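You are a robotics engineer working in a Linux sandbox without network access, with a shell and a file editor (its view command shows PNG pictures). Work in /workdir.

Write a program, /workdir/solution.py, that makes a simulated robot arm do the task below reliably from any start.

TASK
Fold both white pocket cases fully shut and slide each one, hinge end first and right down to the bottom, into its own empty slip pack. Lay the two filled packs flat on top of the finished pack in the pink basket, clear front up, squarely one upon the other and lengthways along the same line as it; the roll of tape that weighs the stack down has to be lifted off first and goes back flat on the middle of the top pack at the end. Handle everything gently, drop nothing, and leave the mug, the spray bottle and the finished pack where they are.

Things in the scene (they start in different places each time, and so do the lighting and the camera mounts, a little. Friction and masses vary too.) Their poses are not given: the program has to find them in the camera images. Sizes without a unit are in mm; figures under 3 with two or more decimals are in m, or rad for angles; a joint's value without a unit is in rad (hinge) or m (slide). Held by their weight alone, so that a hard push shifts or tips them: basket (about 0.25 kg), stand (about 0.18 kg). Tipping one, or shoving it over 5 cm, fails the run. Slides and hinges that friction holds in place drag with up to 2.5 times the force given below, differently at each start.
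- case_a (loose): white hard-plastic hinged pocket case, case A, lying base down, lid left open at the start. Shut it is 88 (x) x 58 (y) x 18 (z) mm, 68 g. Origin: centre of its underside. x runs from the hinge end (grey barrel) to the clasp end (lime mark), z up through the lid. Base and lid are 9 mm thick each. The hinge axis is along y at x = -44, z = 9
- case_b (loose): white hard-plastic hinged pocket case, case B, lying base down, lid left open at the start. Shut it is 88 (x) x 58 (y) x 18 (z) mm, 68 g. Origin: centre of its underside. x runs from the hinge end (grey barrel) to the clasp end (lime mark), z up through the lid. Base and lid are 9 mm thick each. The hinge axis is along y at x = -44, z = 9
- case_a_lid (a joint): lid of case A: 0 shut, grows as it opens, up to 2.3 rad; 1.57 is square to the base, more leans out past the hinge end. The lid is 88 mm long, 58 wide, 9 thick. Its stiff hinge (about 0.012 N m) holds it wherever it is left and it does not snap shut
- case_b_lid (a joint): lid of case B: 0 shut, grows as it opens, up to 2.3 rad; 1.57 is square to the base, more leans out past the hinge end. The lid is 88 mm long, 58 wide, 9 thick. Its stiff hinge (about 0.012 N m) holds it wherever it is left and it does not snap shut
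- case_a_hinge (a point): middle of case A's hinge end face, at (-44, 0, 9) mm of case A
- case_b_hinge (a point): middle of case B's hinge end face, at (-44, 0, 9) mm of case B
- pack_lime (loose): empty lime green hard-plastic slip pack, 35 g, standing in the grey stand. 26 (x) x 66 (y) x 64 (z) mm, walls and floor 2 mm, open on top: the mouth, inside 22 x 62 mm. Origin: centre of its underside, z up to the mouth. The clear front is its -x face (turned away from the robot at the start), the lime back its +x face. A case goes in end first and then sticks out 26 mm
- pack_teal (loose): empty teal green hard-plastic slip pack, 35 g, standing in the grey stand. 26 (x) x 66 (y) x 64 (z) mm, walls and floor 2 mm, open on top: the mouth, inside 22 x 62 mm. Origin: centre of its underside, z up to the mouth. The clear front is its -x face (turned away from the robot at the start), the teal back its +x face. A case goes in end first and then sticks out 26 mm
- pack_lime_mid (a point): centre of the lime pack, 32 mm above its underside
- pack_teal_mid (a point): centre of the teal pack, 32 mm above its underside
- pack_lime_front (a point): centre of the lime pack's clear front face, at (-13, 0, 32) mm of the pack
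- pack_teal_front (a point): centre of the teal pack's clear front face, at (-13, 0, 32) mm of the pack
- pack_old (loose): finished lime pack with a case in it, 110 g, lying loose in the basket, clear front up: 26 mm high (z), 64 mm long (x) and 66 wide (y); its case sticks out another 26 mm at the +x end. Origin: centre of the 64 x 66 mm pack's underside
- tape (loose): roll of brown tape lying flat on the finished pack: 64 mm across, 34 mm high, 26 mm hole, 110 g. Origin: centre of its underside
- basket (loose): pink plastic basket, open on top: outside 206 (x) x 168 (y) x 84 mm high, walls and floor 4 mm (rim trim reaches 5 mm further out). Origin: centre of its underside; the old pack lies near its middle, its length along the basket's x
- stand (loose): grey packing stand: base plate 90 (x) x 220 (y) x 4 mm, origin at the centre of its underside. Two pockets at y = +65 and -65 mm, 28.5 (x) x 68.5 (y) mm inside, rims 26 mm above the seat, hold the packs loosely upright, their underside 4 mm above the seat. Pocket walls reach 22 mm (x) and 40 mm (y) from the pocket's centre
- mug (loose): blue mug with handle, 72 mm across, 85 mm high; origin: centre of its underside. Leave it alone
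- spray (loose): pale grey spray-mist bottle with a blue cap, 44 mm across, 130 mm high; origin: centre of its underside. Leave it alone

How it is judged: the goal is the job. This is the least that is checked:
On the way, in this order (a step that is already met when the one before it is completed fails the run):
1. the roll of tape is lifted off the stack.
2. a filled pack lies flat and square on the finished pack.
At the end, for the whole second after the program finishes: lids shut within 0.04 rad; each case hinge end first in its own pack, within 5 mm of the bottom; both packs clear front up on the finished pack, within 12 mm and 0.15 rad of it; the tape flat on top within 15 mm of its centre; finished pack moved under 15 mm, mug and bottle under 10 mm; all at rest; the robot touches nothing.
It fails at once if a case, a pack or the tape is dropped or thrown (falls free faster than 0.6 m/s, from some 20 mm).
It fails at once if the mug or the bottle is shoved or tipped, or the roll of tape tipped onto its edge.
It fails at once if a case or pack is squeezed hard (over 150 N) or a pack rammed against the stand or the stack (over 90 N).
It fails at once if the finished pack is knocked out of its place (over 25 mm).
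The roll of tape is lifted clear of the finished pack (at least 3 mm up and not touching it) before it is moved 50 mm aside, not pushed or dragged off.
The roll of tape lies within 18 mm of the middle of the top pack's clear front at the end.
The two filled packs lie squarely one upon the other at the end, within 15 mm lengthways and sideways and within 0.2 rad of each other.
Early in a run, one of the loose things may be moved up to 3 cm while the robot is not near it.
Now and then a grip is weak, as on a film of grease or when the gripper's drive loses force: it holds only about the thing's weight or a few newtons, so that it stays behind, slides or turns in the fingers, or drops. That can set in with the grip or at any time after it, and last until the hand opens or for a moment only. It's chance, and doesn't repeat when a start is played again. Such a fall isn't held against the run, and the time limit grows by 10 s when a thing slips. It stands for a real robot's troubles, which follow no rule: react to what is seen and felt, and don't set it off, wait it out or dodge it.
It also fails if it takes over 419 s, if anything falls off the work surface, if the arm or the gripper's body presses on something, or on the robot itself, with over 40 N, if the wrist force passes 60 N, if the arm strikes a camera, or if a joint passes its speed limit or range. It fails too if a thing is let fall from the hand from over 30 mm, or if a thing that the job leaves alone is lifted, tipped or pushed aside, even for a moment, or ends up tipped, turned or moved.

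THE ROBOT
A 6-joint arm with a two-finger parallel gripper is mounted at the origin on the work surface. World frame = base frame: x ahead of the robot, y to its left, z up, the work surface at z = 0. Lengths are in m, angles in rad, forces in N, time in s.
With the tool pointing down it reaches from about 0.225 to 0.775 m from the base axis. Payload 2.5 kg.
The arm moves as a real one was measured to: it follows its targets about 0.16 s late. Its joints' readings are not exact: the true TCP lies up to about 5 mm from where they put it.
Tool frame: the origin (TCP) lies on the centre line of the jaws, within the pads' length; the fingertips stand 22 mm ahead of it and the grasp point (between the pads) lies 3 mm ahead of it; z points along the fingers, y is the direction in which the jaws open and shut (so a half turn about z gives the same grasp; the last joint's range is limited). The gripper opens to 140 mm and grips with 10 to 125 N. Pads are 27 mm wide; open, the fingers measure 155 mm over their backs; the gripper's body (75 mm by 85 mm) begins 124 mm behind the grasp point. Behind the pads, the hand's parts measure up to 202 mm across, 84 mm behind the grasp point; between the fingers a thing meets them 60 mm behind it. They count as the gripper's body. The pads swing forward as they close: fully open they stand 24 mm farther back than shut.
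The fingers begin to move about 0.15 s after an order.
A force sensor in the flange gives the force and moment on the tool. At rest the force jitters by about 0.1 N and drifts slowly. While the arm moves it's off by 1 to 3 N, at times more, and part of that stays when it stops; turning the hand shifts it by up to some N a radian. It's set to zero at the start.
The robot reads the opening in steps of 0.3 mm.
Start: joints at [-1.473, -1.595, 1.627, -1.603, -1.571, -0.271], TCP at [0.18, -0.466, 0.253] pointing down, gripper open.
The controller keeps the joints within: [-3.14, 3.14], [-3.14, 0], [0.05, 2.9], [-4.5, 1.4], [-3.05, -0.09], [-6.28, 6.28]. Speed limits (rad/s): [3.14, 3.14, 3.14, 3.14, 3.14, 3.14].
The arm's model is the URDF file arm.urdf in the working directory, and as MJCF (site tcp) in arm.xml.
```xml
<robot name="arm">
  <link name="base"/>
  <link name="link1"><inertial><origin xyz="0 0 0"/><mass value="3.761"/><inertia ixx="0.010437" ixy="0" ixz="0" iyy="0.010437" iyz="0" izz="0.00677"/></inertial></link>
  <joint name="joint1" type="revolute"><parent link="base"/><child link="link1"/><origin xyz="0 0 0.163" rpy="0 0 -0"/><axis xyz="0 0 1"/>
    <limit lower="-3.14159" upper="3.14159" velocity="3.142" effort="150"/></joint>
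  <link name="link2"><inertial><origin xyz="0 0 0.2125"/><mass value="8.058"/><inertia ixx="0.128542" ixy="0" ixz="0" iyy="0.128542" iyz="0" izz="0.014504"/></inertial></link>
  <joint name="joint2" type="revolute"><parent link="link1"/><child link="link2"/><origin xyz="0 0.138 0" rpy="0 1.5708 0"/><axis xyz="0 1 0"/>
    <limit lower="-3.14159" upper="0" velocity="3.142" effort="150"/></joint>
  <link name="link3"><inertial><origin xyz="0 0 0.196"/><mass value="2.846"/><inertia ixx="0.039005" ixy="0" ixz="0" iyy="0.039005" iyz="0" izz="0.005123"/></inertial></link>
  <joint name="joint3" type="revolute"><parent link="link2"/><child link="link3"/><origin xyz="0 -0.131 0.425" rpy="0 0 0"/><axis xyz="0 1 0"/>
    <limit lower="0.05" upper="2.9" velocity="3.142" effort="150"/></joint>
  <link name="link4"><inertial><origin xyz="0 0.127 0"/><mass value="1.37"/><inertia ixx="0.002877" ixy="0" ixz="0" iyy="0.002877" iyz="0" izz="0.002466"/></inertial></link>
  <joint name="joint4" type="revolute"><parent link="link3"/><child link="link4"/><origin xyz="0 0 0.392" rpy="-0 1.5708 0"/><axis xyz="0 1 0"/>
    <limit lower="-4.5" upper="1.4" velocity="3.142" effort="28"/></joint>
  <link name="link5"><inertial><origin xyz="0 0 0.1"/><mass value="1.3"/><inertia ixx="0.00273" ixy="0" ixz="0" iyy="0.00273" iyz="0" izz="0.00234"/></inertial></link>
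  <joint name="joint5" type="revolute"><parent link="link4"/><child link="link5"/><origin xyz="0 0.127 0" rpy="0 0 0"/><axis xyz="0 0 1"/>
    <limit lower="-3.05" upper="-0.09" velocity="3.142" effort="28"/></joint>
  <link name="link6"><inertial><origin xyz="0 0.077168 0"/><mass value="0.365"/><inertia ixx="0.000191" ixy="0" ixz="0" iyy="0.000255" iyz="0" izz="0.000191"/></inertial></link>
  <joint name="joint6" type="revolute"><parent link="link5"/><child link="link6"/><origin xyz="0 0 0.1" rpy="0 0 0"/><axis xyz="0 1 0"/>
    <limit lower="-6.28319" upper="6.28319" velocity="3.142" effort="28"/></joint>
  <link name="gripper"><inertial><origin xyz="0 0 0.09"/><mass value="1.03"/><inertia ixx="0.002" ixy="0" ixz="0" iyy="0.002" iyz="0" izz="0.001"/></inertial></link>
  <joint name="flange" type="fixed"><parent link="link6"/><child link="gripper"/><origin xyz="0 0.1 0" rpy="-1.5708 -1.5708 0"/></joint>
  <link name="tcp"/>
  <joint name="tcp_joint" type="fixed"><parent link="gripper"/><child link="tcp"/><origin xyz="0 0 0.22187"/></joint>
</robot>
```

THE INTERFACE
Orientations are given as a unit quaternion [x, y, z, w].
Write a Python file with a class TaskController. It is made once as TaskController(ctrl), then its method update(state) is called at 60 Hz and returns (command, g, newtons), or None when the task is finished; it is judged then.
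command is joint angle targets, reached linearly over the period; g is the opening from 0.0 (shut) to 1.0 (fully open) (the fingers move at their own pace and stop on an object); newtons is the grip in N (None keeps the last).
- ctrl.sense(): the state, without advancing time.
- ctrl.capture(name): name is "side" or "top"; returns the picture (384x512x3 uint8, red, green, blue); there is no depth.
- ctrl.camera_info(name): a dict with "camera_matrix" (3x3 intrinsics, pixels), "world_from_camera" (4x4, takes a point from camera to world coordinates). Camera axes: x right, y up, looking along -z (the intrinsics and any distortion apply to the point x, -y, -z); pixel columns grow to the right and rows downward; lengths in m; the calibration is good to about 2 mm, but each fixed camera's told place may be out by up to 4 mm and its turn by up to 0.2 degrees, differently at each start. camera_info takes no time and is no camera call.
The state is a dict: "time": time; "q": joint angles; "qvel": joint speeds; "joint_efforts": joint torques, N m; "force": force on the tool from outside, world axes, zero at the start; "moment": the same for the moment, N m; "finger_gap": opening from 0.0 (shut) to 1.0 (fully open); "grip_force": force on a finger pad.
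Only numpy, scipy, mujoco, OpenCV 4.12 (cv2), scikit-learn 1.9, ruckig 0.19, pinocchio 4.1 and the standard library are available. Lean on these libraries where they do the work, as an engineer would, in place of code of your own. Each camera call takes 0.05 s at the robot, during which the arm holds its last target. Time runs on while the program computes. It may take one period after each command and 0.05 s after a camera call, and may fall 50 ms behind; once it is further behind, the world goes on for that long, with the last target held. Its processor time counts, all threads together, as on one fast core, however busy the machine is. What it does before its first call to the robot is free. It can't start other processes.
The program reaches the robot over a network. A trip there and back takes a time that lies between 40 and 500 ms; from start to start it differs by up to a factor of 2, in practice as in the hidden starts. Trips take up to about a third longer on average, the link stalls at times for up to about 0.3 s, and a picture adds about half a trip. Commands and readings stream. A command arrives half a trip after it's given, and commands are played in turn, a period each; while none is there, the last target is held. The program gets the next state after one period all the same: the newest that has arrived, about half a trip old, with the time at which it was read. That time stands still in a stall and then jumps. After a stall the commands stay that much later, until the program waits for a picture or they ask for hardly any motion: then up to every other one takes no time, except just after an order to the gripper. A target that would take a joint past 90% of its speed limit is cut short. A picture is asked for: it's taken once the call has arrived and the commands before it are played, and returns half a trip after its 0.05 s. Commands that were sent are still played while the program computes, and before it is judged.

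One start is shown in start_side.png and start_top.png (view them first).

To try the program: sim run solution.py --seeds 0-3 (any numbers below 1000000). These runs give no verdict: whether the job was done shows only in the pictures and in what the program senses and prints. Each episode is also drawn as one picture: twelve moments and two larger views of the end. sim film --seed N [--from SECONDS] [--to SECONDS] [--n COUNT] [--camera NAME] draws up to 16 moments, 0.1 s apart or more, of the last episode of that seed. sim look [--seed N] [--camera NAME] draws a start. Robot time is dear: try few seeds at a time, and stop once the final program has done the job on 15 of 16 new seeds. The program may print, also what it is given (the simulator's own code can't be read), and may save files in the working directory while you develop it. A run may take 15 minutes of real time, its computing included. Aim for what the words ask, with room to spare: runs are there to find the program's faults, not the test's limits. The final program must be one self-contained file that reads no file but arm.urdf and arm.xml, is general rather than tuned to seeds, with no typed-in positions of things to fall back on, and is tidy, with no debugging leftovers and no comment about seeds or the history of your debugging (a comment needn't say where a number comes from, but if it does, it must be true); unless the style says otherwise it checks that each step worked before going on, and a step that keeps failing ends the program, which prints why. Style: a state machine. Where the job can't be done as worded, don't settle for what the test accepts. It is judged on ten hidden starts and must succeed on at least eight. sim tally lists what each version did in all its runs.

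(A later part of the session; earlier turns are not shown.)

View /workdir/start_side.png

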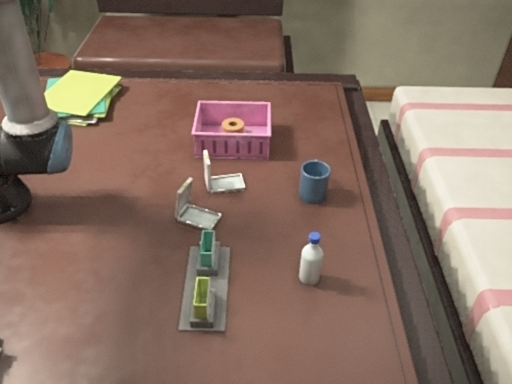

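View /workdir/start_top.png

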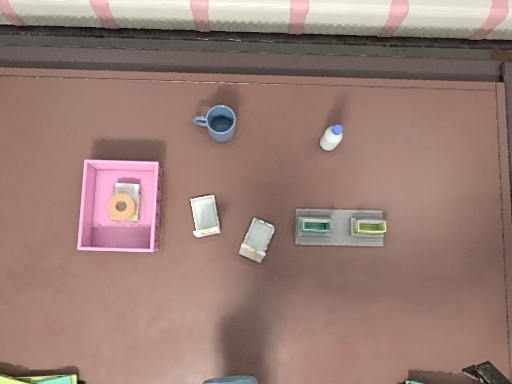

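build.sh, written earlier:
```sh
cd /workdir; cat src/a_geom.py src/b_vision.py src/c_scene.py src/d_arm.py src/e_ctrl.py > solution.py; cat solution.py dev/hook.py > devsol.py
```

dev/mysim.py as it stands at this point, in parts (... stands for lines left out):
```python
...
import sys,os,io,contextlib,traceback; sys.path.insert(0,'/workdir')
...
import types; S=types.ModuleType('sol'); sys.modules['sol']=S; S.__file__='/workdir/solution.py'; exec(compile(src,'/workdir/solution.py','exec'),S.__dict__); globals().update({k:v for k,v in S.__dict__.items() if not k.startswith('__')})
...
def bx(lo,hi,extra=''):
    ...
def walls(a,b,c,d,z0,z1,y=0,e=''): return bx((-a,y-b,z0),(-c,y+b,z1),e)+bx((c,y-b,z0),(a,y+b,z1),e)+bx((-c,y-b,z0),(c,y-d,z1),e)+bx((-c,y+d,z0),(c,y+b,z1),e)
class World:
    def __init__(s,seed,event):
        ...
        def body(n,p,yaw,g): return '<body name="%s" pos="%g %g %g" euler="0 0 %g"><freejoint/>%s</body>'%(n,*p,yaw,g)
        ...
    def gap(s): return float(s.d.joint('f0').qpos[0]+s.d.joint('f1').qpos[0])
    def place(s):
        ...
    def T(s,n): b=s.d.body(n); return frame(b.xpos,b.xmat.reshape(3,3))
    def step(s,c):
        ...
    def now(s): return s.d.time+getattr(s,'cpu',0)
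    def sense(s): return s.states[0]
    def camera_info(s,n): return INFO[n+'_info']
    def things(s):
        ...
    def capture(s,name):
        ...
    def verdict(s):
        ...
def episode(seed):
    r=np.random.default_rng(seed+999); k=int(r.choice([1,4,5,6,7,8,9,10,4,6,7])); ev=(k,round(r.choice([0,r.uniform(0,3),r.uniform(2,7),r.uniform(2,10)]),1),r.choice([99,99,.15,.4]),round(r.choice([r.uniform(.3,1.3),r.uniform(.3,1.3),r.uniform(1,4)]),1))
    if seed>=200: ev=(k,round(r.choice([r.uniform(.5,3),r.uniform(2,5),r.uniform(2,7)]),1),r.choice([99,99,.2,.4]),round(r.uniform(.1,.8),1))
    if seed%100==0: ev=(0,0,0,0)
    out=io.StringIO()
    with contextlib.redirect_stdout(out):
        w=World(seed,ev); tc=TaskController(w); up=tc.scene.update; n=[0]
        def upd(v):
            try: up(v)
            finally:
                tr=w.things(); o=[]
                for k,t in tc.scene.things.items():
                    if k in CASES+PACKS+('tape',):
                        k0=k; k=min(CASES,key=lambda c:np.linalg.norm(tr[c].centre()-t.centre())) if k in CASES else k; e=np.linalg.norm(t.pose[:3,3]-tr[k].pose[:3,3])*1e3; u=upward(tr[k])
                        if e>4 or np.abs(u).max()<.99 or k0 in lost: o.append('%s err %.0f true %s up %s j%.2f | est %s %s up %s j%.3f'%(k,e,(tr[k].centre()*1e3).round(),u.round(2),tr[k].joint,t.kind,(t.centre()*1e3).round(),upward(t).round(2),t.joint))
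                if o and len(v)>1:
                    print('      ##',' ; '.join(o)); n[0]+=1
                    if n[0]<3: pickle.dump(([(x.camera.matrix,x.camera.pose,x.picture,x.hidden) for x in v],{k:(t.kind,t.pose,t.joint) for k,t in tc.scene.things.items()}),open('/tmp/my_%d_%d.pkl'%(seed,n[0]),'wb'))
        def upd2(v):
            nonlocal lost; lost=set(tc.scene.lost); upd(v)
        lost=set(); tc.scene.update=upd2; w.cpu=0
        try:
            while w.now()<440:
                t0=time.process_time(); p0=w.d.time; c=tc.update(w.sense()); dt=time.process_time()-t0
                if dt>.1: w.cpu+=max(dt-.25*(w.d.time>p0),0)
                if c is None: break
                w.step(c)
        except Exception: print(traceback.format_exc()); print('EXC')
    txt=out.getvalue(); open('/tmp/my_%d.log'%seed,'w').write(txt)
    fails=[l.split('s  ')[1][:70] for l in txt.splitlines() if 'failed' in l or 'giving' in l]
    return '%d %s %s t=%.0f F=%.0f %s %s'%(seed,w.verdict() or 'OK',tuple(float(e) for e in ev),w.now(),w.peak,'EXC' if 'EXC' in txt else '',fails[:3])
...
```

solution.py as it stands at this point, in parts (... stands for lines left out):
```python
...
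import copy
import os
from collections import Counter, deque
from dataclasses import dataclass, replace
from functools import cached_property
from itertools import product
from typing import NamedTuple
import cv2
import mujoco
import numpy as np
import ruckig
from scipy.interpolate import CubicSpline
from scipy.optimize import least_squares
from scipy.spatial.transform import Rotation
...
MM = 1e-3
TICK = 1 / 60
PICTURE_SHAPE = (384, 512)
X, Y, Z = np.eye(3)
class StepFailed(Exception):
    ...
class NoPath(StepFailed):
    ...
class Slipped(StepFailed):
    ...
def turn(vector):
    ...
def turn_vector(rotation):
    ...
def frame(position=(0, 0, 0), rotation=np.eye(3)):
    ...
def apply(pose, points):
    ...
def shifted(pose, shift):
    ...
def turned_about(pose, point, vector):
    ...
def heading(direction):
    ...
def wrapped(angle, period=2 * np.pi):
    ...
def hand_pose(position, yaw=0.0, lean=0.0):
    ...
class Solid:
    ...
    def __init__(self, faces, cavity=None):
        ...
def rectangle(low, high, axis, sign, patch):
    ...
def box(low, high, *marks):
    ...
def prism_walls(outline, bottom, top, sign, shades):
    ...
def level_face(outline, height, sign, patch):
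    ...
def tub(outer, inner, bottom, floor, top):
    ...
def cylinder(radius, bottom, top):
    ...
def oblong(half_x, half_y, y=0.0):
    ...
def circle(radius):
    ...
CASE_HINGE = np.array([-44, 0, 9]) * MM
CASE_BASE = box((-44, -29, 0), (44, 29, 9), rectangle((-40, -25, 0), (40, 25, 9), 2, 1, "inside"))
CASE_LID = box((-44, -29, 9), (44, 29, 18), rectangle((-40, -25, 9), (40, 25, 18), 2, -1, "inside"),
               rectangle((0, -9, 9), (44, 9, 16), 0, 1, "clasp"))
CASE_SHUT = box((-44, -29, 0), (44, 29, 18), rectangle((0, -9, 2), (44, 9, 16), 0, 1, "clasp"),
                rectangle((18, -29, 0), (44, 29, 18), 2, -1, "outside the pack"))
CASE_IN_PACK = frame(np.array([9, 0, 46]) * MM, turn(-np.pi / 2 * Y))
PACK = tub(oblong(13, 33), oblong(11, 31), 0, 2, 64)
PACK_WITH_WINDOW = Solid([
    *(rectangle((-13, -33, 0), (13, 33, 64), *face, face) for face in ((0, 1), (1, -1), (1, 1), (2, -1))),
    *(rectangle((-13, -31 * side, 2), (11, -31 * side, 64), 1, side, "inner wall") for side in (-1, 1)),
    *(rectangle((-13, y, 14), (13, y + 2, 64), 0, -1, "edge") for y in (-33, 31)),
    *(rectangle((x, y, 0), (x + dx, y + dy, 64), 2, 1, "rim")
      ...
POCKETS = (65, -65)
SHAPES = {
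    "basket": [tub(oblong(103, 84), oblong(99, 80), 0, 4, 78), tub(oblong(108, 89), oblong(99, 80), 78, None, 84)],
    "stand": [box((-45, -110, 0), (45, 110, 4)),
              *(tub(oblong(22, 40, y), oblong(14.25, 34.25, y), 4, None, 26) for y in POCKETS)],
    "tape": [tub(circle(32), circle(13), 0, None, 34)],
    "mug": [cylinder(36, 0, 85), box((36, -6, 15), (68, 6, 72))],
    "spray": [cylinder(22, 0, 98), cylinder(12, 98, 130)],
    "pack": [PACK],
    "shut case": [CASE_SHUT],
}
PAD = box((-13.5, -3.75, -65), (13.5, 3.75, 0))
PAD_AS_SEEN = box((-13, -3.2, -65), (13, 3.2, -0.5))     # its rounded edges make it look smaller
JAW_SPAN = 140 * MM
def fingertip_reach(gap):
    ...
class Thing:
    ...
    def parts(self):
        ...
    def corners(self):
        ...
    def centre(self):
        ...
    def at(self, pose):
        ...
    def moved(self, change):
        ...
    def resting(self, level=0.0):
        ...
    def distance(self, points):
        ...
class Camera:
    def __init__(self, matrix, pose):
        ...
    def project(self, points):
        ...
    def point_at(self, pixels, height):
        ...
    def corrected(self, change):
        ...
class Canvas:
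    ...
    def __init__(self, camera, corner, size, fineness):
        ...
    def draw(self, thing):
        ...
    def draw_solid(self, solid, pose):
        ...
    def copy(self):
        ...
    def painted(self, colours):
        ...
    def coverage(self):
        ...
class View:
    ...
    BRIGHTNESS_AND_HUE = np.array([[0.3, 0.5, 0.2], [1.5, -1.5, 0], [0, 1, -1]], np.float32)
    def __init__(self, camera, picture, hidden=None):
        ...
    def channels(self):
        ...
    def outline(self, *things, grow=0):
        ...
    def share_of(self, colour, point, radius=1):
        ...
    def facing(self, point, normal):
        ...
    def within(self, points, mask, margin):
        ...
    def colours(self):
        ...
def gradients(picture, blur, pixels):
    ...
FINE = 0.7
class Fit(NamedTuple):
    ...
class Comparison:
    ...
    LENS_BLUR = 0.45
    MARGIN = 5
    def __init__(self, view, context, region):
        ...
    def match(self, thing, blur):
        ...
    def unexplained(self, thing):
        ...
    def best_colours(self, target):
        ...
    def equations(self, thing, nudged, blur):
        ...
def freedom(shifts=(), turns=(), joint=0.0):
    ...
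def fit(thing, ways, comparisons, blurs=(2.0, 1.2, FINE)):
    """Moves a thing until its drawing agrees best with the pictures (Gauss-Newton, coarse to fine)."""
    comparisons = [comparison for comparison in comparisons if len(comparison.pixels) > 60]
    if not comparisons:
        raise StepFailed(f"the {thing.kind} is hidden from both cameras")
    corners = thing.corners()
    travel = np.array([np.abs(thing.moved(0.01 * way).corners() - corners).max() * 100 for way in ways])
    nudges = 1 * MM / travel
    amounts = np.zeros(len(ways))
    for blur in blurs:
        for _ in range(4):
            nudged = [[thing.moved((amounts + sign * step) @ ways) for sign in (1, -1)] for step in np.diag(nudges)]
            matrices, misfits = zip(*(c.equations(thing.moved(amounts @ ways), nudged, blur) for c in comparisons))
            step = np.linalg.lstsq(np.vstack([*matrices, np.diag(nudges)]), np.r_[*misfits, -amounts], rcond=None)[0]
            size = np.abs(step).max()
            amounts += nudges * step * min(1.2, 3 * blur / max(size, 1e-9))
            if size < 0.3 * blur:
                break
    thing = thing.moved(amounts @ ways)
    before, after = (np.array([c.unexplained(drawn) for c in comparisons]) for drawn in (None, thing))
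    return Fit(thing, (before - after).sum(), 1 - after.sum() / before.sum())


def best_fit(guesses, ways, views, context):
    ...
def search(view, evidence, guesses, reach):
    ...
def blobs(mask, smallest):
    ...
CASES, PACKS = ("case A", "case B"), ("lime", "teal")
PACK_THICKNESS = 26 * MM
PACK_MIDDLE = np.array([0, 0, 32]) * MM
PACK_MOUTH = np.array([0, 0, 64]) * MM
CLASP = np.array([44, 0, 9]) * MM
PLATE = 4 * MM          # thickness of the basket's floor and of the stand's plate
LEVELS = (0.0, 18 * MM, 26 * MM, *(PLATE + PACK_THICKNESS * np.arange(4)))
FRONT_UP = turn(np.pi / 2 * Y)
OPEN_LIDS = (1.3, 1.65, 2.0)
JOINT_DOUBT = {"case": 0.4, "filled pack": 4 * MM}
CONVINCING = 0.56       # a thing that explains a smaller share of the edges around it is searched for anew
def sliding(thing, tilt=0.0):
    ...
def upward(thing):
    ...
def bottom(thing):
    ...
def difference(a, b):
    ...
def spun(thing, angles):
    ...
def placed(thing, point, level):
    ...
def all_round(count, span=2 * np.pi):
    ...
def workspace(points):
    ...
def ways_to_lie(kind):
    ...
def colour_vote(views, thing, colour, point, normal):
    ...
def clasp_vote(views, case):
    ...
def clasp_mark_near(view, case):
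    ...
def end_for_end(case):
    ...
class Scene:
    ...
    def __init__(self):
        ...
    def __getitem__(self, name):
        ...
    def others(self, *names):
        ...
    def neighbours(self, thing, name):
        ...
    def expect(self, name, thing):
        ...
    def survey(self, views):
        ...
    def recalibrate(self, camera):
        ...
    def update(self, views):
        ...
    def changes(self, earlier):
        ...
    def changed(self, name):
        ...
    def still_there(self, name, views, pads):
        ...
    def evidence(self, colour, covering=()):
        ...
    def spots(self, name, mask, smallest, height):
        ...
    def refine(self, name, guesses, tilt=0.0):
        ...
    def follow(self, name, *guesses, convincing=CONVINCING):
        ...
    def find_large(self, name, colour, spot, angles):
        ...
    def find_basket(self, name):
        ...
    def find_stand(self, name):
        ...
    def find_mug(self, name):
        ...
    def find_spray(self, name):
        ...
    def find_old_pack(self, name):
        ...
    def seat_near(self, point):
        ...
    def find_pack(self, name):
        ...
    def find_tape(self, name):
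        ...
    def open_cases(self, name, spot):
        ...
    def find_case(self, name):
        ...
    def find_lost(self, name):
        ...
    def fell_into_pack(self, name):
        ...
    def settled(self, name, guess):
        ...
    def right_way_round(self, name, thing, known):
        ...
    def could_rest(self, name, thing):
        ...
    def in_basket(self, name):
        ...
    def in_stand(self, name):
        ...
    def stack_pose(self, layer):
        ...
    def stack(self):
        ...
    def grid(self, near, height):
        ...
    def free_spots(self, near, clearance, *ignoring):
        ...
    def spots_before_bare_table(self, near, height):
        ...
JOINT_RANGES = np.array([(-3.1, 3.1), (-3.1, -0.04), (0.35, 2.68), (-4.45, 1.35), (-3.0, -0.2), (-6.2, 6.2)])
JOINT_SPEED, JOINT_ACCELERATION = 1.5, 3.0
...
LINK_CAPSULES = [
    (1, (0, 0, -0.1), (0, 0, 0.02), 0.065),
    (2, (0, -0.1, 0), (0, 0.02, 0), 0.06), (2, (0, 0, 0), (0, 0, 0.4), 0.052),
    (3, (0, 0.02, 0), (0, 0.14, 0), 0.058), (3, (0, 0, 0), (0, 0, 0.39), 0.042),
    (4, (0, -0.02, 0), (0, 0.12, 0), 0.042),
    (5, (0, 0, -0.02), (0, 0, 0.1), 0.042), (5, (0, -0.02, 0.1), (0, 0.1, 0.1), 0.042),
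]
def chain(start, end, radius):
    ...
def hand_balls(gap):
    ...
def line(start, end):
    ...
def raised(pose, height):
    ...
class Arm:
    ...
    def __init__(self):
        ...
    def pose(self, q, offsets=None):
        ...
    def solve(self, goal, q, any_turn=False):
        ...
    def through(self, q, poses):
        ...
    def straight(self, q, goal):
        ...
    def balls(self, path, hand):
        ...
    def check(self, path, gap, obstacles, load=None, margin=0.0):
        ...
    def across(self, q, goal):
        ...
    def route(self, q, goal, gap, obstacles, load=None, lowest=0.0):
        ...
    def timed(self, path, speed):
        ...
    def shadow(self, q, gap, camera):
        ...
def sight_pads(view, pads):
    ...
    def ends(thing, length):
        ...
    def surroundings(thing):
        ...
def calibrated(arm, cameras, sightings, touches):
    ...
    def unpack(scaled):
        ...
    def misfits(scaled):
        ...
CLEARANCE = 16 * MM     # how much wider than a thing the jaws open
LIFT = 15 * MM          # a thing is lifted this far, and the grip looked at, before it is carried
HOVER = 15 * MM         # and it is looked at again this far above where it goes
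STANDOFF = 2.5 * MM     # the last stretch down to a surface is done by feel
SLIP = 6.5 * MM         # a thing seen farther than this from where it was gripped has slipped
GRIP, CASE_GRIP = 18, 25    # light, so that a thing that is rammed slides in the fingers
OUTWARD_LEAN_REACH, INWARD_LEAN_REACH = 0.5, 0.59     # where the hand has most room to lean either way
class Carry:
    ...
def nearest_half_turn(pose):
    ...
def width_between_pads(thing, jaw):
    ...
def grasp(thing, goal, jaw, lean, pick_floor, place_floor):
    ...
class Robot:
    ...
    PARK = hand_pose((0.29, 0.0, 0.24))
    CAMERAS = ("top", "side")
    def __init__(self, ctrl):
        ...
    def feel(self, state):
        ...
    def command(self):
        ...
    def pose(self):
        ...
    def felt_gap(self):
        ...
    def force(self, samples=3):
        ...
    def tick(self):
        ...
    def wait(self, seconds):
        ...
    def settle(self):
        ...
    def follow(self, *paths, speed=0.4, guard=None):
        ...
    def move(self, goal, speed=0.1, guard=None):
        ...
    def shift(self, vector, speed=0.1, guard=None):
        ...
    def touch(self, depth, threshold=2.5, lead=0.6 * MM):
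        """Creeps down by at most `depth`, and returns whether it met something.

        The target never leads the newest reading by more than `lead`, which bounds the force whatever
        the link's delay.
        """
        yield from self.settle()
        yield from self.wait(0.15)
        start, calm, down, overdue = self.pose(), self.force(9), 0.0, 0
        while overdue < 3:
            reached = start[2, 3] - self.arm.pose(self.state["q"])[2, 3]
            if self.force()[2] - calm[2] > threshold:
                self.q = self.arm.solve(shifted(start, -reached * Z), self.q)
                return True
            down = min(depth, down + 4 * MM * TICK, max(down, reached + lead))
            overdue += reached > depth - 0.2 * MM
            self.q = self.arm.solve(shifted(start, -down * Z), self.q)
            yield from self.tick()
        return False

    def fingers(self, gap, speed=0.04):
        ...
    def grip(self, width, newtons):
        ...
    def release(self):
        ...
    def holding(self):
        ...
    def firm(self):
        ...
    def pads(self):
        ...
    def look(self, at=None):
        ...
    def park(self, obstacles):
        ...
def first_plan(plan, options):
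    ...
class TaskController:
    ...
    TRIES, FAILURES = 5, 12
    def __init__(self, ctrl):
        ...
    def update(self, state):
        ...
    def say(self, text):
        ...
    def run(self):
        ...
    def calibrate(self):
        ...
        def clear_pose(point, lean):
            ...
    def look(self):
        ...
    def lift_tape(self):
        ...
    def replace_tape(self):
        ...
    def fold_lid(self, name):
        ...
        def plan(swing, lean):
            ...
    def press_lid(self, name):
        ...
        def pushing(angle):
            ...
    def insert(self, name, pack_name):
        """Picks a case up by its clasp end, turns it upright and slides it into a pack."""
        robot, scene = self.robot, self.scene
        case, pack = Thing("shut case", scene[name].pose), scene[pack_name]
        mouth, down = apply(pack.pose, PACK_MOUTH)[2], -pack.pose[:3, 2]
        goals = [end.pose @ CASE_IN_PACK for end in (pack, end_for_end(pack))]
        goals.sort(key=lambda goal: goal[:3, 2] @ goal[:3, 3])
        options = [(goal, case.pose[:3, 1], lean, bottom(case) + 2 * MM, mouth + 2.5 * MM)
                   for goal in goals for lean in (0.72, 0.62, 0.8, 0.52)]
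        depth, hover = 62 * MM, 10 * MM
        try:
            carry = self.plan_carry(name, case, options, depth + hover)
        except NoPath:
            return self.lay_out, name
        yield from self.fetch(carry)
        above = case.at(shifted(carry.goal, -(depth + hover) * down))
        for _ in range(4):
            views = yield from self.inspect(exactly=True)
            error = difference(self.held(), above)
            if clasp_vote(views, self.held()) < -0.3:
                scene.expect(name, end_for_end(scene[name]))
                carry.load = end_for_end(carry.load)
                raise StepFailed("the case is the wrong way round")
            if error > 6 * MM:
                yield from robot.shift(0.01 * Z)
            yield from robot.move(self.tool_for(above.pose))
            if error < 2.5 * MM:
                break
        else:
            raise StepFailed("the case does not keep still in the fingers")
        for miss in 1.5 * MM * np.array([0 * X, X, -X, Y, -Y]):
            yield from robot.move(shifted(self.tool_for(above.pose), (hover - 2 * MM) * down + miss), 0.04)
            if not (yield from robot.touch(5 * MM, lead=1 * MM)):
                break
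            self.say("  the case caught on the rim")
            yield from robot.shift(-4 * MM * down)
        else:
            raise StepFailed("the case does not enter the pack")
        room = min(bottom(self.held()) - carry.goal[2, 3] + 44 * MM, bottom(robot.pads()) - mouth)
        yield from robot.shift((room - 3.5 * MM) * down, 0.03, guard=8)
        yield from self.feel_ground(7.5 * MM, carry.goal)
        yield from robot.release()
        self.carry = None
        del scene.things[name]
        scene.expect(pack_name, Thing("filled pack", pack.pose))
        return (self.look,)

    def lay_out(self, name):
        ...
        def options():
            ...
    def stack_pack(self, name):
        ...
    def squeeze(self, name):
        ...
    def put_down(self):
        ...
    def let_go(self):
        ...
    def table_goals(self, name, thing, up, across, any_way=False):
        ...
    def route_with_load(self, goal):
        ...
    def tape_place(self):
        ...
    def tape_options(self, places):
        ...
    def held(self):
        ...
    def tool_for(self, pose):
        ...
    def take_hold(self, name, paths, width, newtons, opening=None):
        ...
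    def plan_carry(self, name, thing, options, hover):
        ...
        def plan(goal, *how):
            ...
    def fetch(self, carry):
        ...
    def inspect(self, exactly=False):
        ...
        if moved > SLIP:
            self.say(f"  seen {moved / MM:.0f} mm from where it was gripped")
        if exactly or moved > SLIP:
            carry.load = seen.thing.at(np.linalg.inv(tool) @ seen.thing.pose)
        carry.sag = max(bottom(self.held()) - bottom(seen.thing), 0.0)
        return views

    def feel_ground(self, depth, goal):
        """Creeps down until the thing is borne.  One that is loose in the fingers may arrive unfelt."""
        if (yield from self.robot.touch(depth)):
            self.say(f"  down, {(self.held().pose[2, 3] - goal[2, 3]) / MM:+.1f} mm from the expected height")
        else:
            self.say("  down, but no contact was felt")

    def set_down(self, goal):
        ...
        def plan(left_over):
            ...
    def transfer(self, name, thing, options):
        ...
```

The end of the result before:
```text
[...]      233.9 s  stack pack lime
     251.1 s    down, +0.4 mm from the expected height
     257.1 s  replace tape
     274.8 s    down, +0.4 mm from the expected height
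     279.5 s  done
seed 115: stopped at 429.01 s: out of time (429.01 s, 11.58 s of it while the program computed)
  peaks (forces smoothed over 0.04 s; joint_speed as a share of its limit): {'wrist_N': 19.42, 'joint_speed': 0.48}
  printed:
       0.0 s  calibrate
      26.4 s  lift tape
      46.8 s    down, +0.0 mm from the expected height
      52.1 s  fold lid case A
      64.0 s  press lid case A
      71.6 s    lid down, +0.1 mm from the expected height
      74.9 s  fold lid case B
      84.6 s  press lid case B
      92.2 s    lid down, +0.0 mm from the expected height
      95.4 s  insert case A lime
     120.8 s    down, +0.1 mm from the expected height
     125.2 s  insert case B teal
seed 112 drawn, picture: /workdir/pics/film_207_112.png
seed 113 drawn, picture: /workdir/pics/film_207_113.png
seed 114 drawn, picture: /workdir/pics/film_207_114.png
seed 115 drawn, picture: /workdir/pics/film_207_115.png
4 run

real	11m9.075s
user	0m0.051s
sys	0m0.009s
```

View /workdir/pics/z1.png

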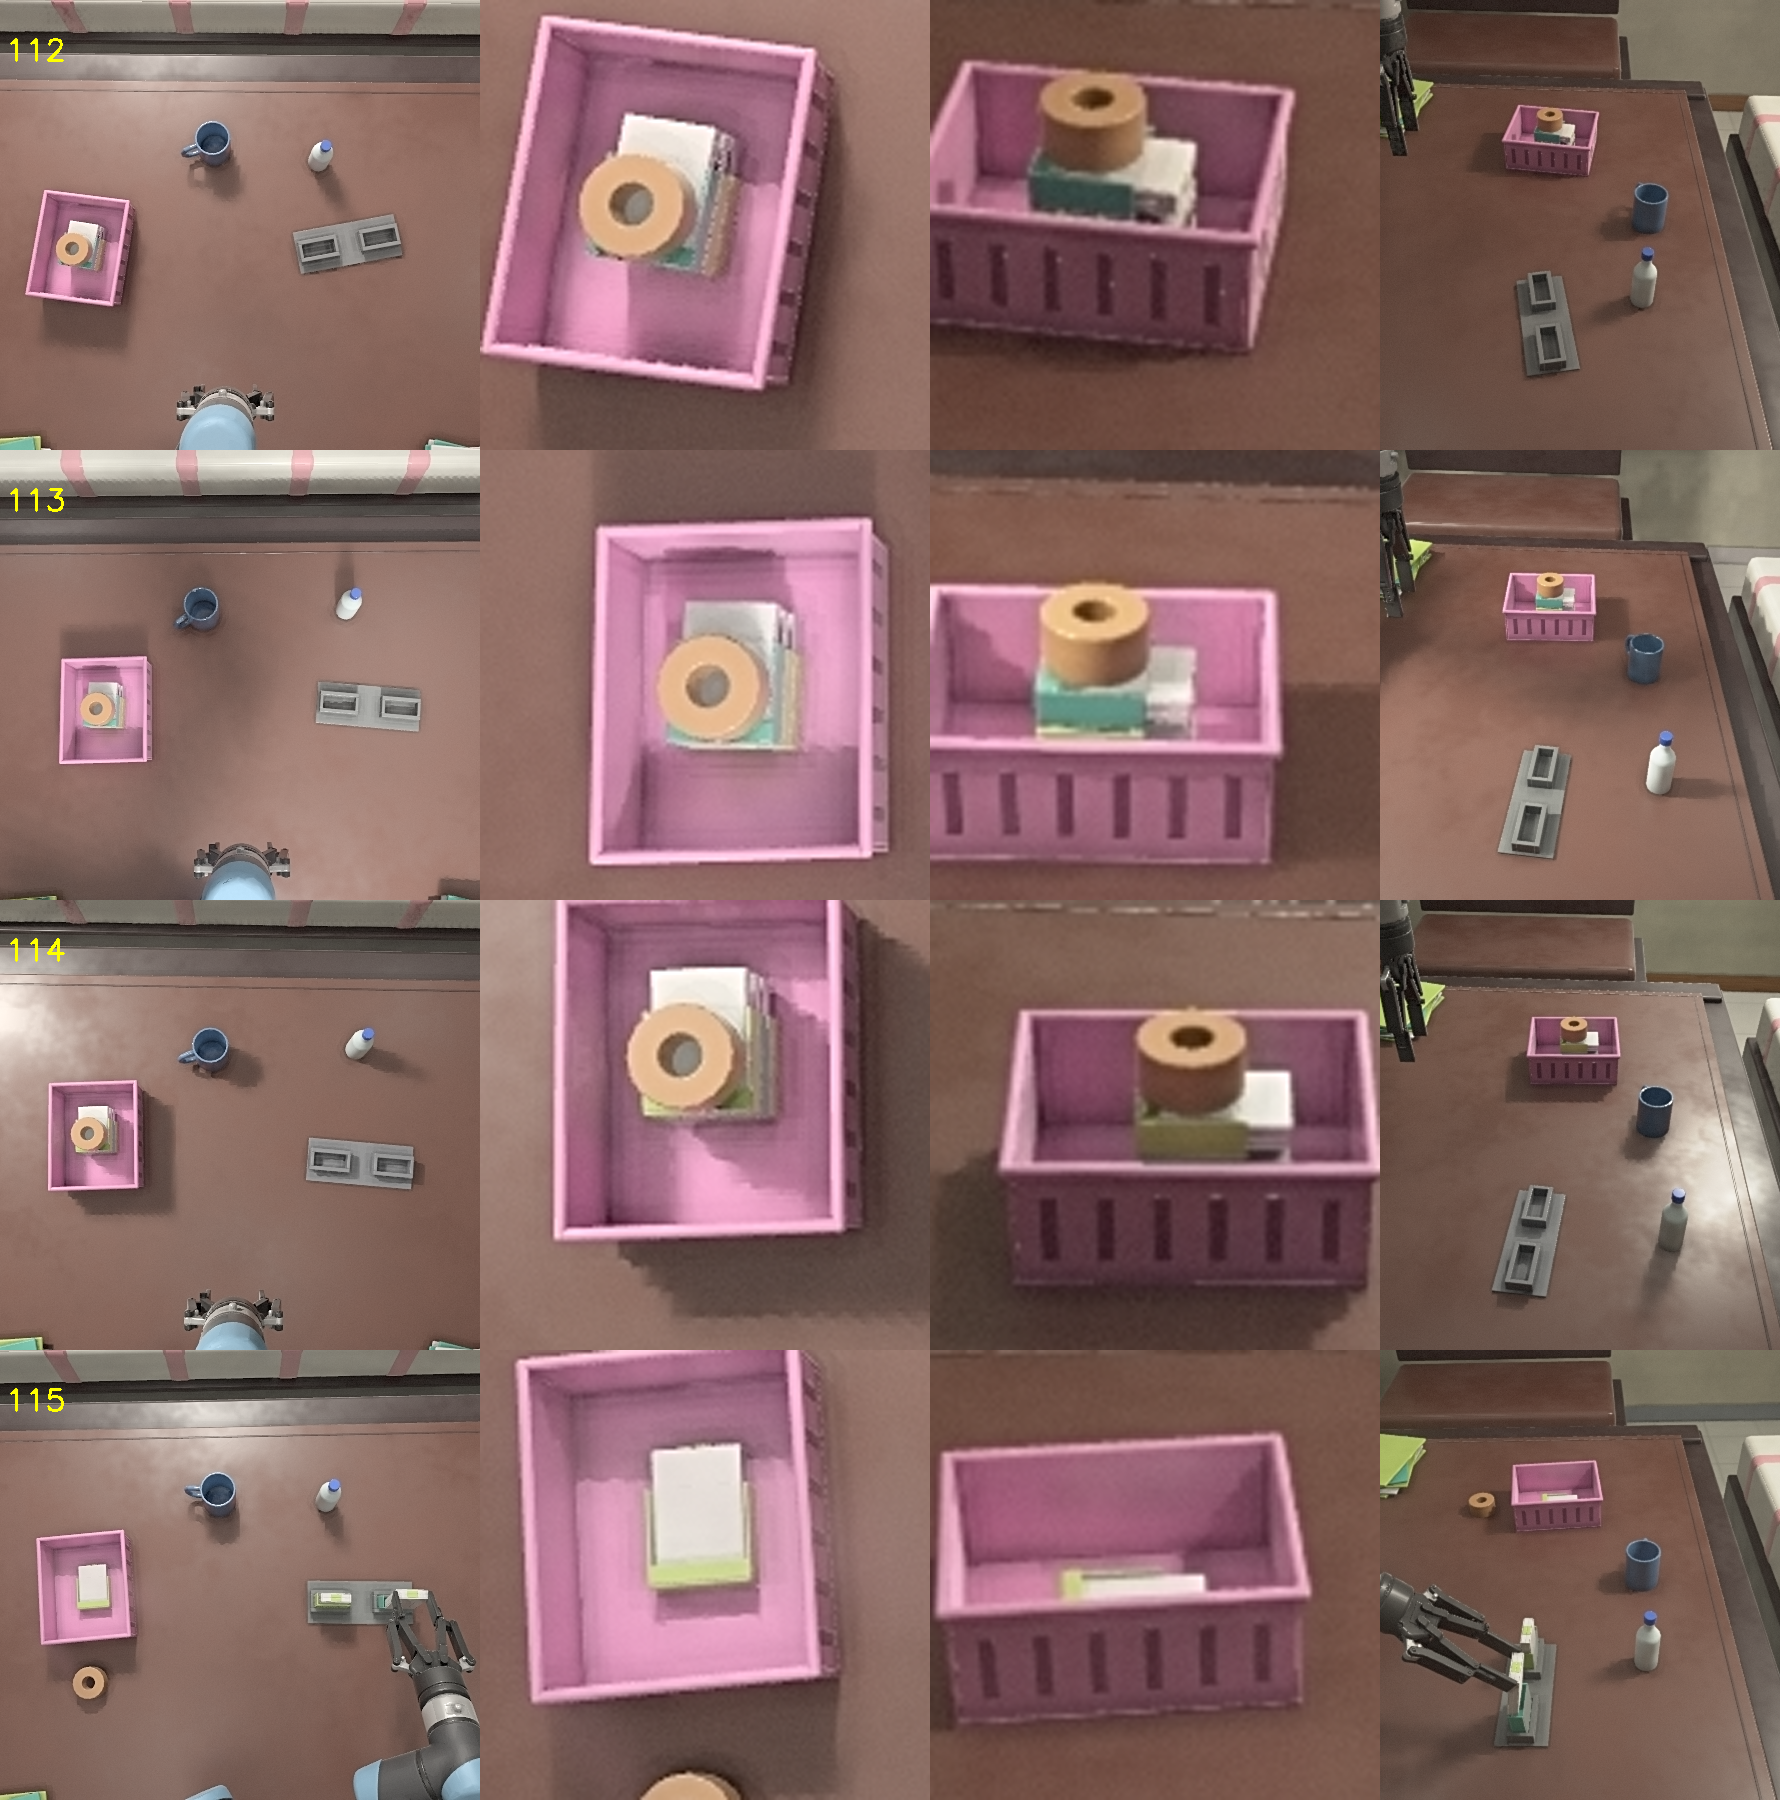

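```bash
cd /workdir && sim film --seed 115 --from 136 --to 147 --n 12 --camera side && python - <<'EOF'
import cv2,glob,os,numpy as np
f=max(glob.glob('/workdir/pics/part_*_115.png'),key=os.path.getmtime); im=cv2.imread(f); print(im.shape)
h,w=im.shape[0]//3,im.shape[1]//4
t=[cv2.resize(im[r*h+int(.52*h):r*h+int(.92*h),c*w+int(.28*w):c*w+int(.53*w)],(400,480),interpolation=cv2.INTER_CUBIC) for r in range(3) for c in range(4)]
cv2.imwrite('/workdir/pics/z1.png',np.vstack([np.hstack(t[i:i+4]) for i in (0,4,8)]))
EOF
```

View /workdir/pics/z1.png

```text
picture: /workdir/pics/part_2_115.png
(675, 1200, 3)
```

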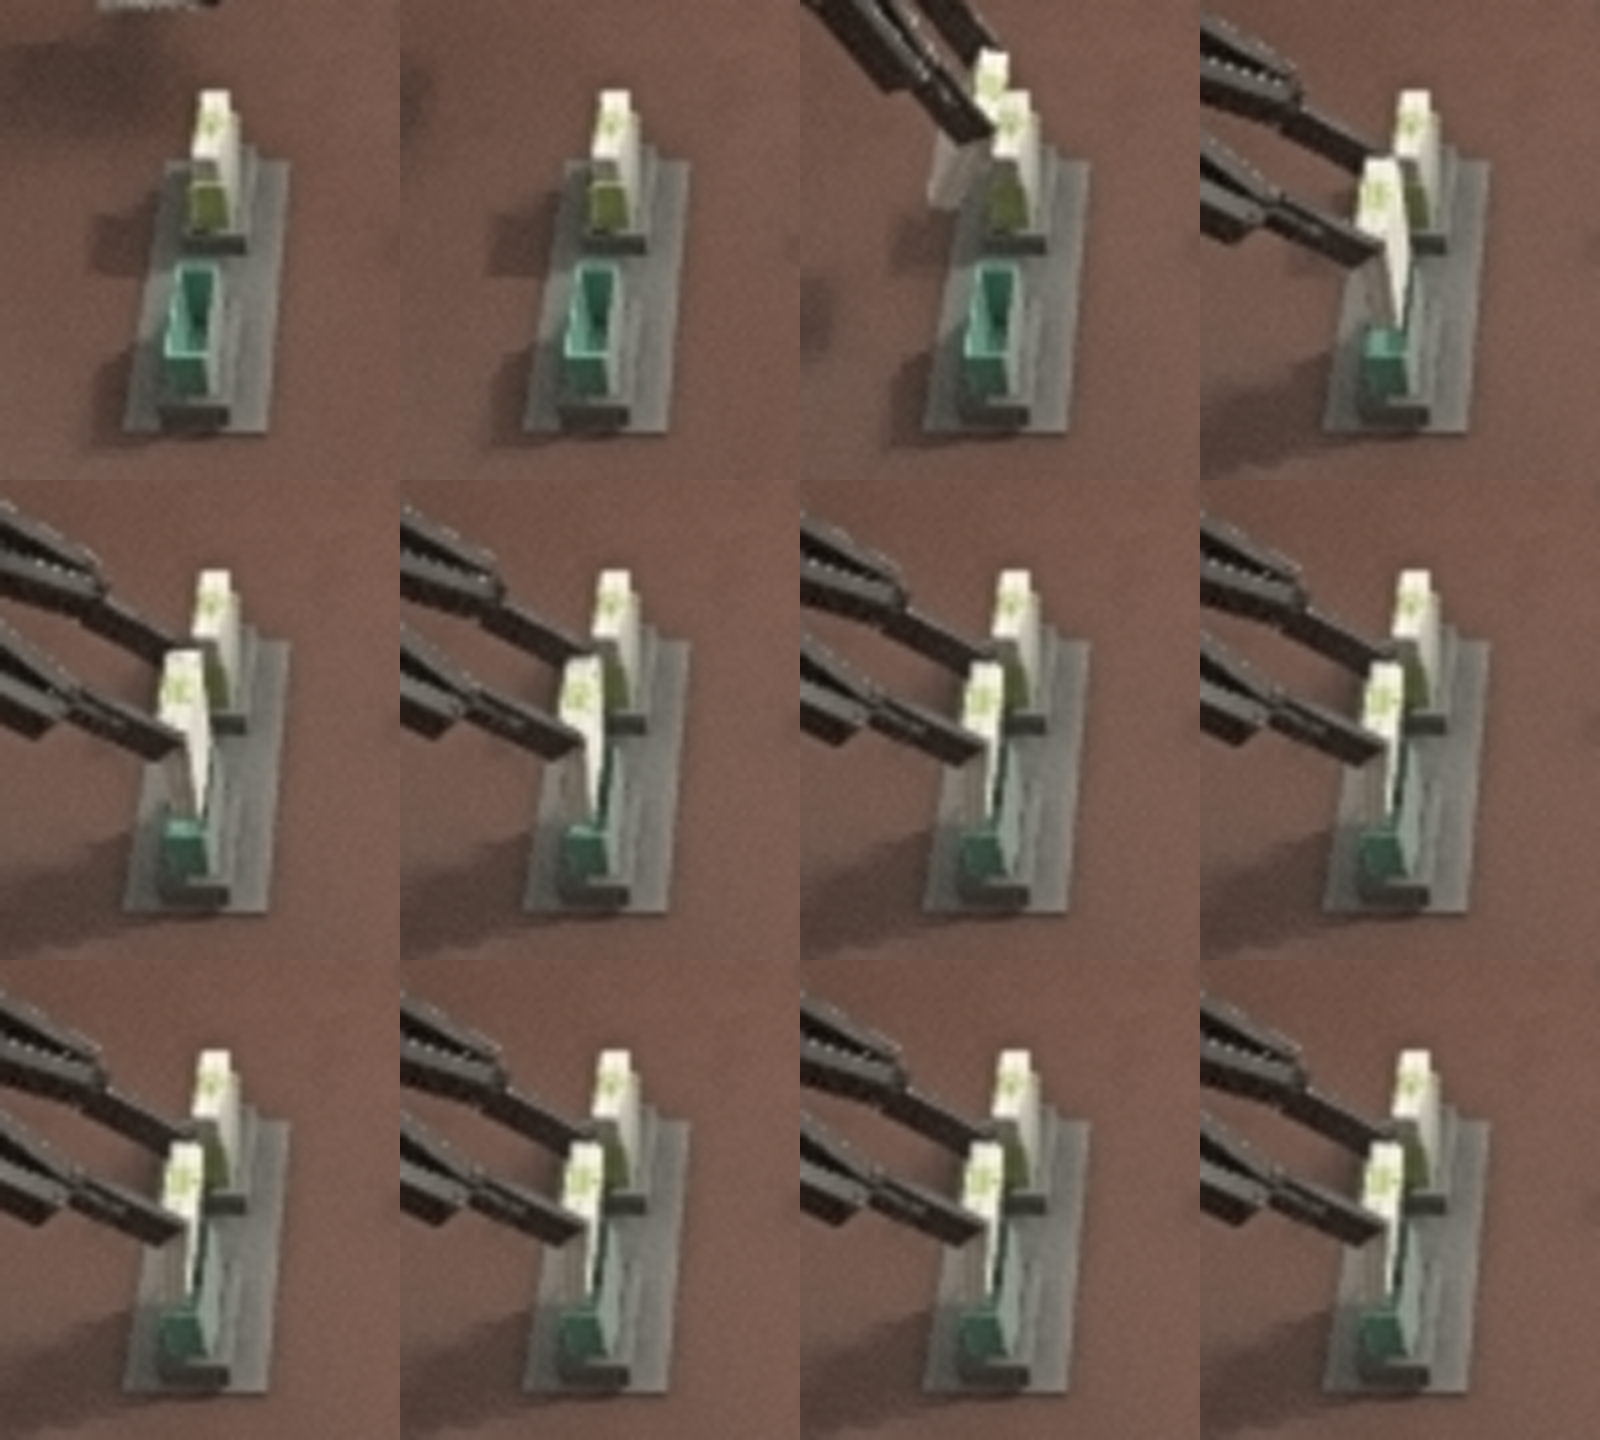

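```bash
cd /workdir && python - <<'EOF'
exec(open('dev/ed.py').read())
e='e_ctrl.py'
sub(e,'''        the link's delay.
        """''','''        the link's delay.  An arm that is held up has met something too, even if the force no longer rises.
        """''')
sub(e,'''        while overdue < 3:
            reached = start[2, 3] - self.arm.pose(self.state["q"])[2, 3]
            if self.force()[2] - calm[2] > threshold:
''','''        progress = deque([-np.inf], maxlen=round(1.5 / TICK))
        while overdue < 3:
            reached = start[2, 3] - self.arm.pose(self.state["q"])[2, 3]
            progress.append(reached)
            if self.force()[2] - calm[2] > threshold or reached - progress[0] < 0.1 * MM:
''')
between(e,'''        for _ in range(4):
            views = yield from self.inspect(exactly=True)''','''        for miss in 1.5''','')
sub(e,'''        for miss in 1.5 * MM * np.array([0 * X, X, -X, Y, -Y]):
''','''        for miss in 1.5 * MM * np.array([0 * X, X, -X, Y, -Y]):
            yield from self.line_up(above)
''')
sub(e,'''            yield from robot.shift(-4 * MM * down)
''','''            yield from robot.shift(-hover * down, 0.04)
''')
sub(e,'''(room - 3.5 * MM) * down, 0.03, guard=8)
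        yield from self.feel_ground(7.5 * MM''','''(room - 4.5 * MM) * down, 0.03, guard=8)
        yield from self.feel_ground(8.5 * MM''')
sub(e,'''    def feel_ground(self''','''    def line_up(self, above):
        """Looks at the case in the hand and corrects its pose until it hangs `above` the pack's mouth."""
        robot, scene, carry = self.robot, self.scene, self.carry
        for _ in range(4):
            views = yield from self.inspect(exactly=True)
            error = difference(self.held(), above)
            if clasp_vote(views, self.held()) < -0.3:
                scene.expect(carry.name, end_for_end(scene[carry.name]))
                carry.load = end_for_end(carry.load)
                raise StepFailed("the case is the wrong way round")
            if error > 6 * MM:
                yield from robot.shift(0.01 * Z)
            yield from robot.move(self.tool_for(above.pose))
            if error < 2.5 * MM:
                return
        raise StepFailed("the case does not keep still in the fingers")

    def feel_ground(self''')
s=open('dev/mysim.py').read()
s=s.replace("    if seed%100==0:","    if seed>=300: ev=(int(r.choice([4,5])),round(r.uniform(5.5,12),1),r.choice([99,.08,.12,.2,.4]),round(r.choice([r.uniform(.3,.7),r.uniform(.6,1.5)]),2))\n    if seed%100==0:",1)
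s=s.replace("                if c is None: break\n","                if c is None: break\n                if seed>=300 and not any(k in tc.scene.things for k in CASES) and w.now()>100 and 'lay out' in out.getvalue()[-40:]: break\n",1)
open('dev/mysim.py','w').write(s)
EOF
sh build.sh; sed -n '/    def insert/,/    def lay_out/p' solution.py; time OMP_NUM_THREADS=1 python dev/mysim.py 301-328 | sed "s/'lime off', //; s/'teal off', //; s/'tape'//" | cut -c1-260; grep -c "caught" /tmp/my_3[0-2][0-9].log | tr '\n' ' '
```

```text
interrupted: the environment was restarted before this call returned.
```

Call bash:
```json
{"restart": true}
```

```bash
cd /workdir; md5sum solution.py; grep -n "progress\|def line_up\|line_up(\|room - " solution.py src/e_ctrl.py; ls -la --time-style=full-iso /tmp/my_3[0-2][0-9].log 2>/dev/null | head -30; pgrep -af "mysim|sim run"; timeout 20 sim tally | tail -30
```

```text
b9d3c6f67793e35c1befc3cfdbe75dba  solution.py
solution.py:1328:        progress = deque([-np.inf], maxlen=round(1.5 / TICK))
solution.py:1331:            progress.append(reached)
solution.py:1332:            if self.force()[2] - calm[2] > threshold or reached - progress[0] < 0.1 * MM:
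solution.py:1621:            yield from self.line_up(above)
solution.py:1630:        yield from robot.shift((room - 4.5 * MM) * down, 0.03, guard=8)
solution.py:1857:    def line_up(self, above):
src/e_ctrl.py:144:        progress = deque([-np.inf], maxlen=round(1.5 / TICK))
src/e_ctrl.py:147:            progress.append(reached)
src/e_ctrl.py:148:            if self.force()[2] - calm[2] > threshold or reached - progress[0] < 0.1 * MM:
src/e_ctrl.py:437:            yield from self.line_up(above)
src/e_ctrl.py:446:        yield from robot.shift((room - 4.5 * MM) * down, 0.03, guard=8)
src/e_ctrl.py:673:    def line_up(self, above):
-rw-r--r-- 1 agent agent  590 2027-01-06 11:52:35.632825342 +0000 /tmp/my_301.log
-rw-r--r-- 1 agent agent  591 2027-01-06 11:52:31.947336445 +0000 /tmp/my_302.log
-rw-r--r-- 1 agent agent  590 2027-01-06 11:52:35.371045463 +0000 /tmp/my_303.log
-rw-r--r-- 1 agent agent  588 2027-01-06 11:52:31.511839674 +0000 /tmp/my_304.log
-rw-r--r-- 1 agent agent 2296 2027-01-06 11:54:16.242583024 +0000 /tmp/my_305.log
-rw-r--r-- 1 agent agent  556 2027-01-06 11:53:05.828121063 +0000 /tmp/my_306.log
-rw-r--r-- 1 agent agent  589 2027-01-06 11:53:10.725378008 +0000 /tmp/my_307.log
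-rw-r--r-- 1 agent agent  557 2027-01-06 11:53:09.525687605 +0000 /tmp/my_308.log
-rw-r--r-- 1 agent agent  556 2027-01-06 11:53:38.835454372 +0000 /tmp/my_309.log
-rw-r--r-- 1 agent agent  556 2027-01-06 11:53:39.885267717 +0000 /tmp/my_310.log
-rw-r--r-- 1 agent agent 2060 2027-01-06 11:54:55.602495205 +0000 /tmp/my_311.log
-rw-r--r-- 1 agent agent  589 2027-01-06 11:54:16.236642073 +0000 /tmp/my_312.log
-rw-r--r-- 1 agent agent  590 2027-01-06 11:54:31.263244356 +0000 /tmp/my_313.log
-rw-r--r-- 1 agent agent  604 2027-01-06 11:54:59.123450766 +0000 /tmp/my_314.log
-rw-r--r-- 1 agent agent  794 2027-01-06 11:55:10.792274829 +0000 /tmp/my_315.log
-rw-r--r-- 1 agent agent  956 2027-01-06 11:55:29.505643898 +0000 /tmp/my_316.log
-rw-r--r-- 1 agent agent  604 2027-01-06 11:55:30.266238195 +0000 /tmp/my_317.log
-rw-r--r-- 1 agent agent  591 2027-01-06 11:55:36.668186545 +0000 /tmp/my_318.log
versions 1-2: 13 runs
version 3, dev/p1.py: 1 runs, on seeds 1; peak wrist force 20 N, highest fall 0 mm, largest shift of a thing to be left alone 0 mm
version 4, devsol.py: 1 runs, on seeds 1; peak wrist force 1 N, highest fall 0 mm, largest shift of a thing to be left alone 0 mm
version 5, devsol.py: 1 runs, on seeds 1; peak wrist force 8 N, highest fall 0 mm, largest shift of a thing to be left alone 0 mm
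version 6, devsol.py: 1 runs, on seeds 1; peak wrist force 8 N, highest fall 1 mm, largest shift of a thing to be left alone 0 mm
version 7, devsol.py: 4 runs, on seeds 0,2-4; peak wrist force 14 N, highest fall 1 mm, largest shift of a thing to be left alone 0 mm
version 8, devsol.py: 4 runs, on seeds 5-8; peak wrist force 14 N, highest fall 1 mm, largest shift of a thing to be left alone 0 mm
version 9, devsol.py: 4 runs, on seeds 7-10; peak wrist force 15 N, highest fall 1 mm, largest shift of a thing to be left alone 0 mm
version 10, solution.py: 4 runs, on seeds 100-103; peak wrist force 13 N, highest fall 1 mm, largest shift of a thing to be left alone 0 mm
version 11, dev/cap2.py: 161 runs, on seeds 12-74,102,106,300-395; peak wrist force 0 N, highest fall 0 mm, largest shift of a thing to be left alone 0 mm
version 12, solution.py: 4 runs, on seeds 104-107; peak wrist force 44 N, highest fall 1 mm, largest shift of a thing to be left alone 0 mm
version 13, early.py: 1 runs, on seeds 106; peak wrist force 12 N, highest fall 0 mm, largest shift of a thing to be left alone 0 mm
version 14, solution.py: 8 runs, on seeds 108-115; peak wrist force 19 N, highest fall 1 mm, largest shift of a thing to be left alone 0 mm
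The program as it stands hasn't run.
```

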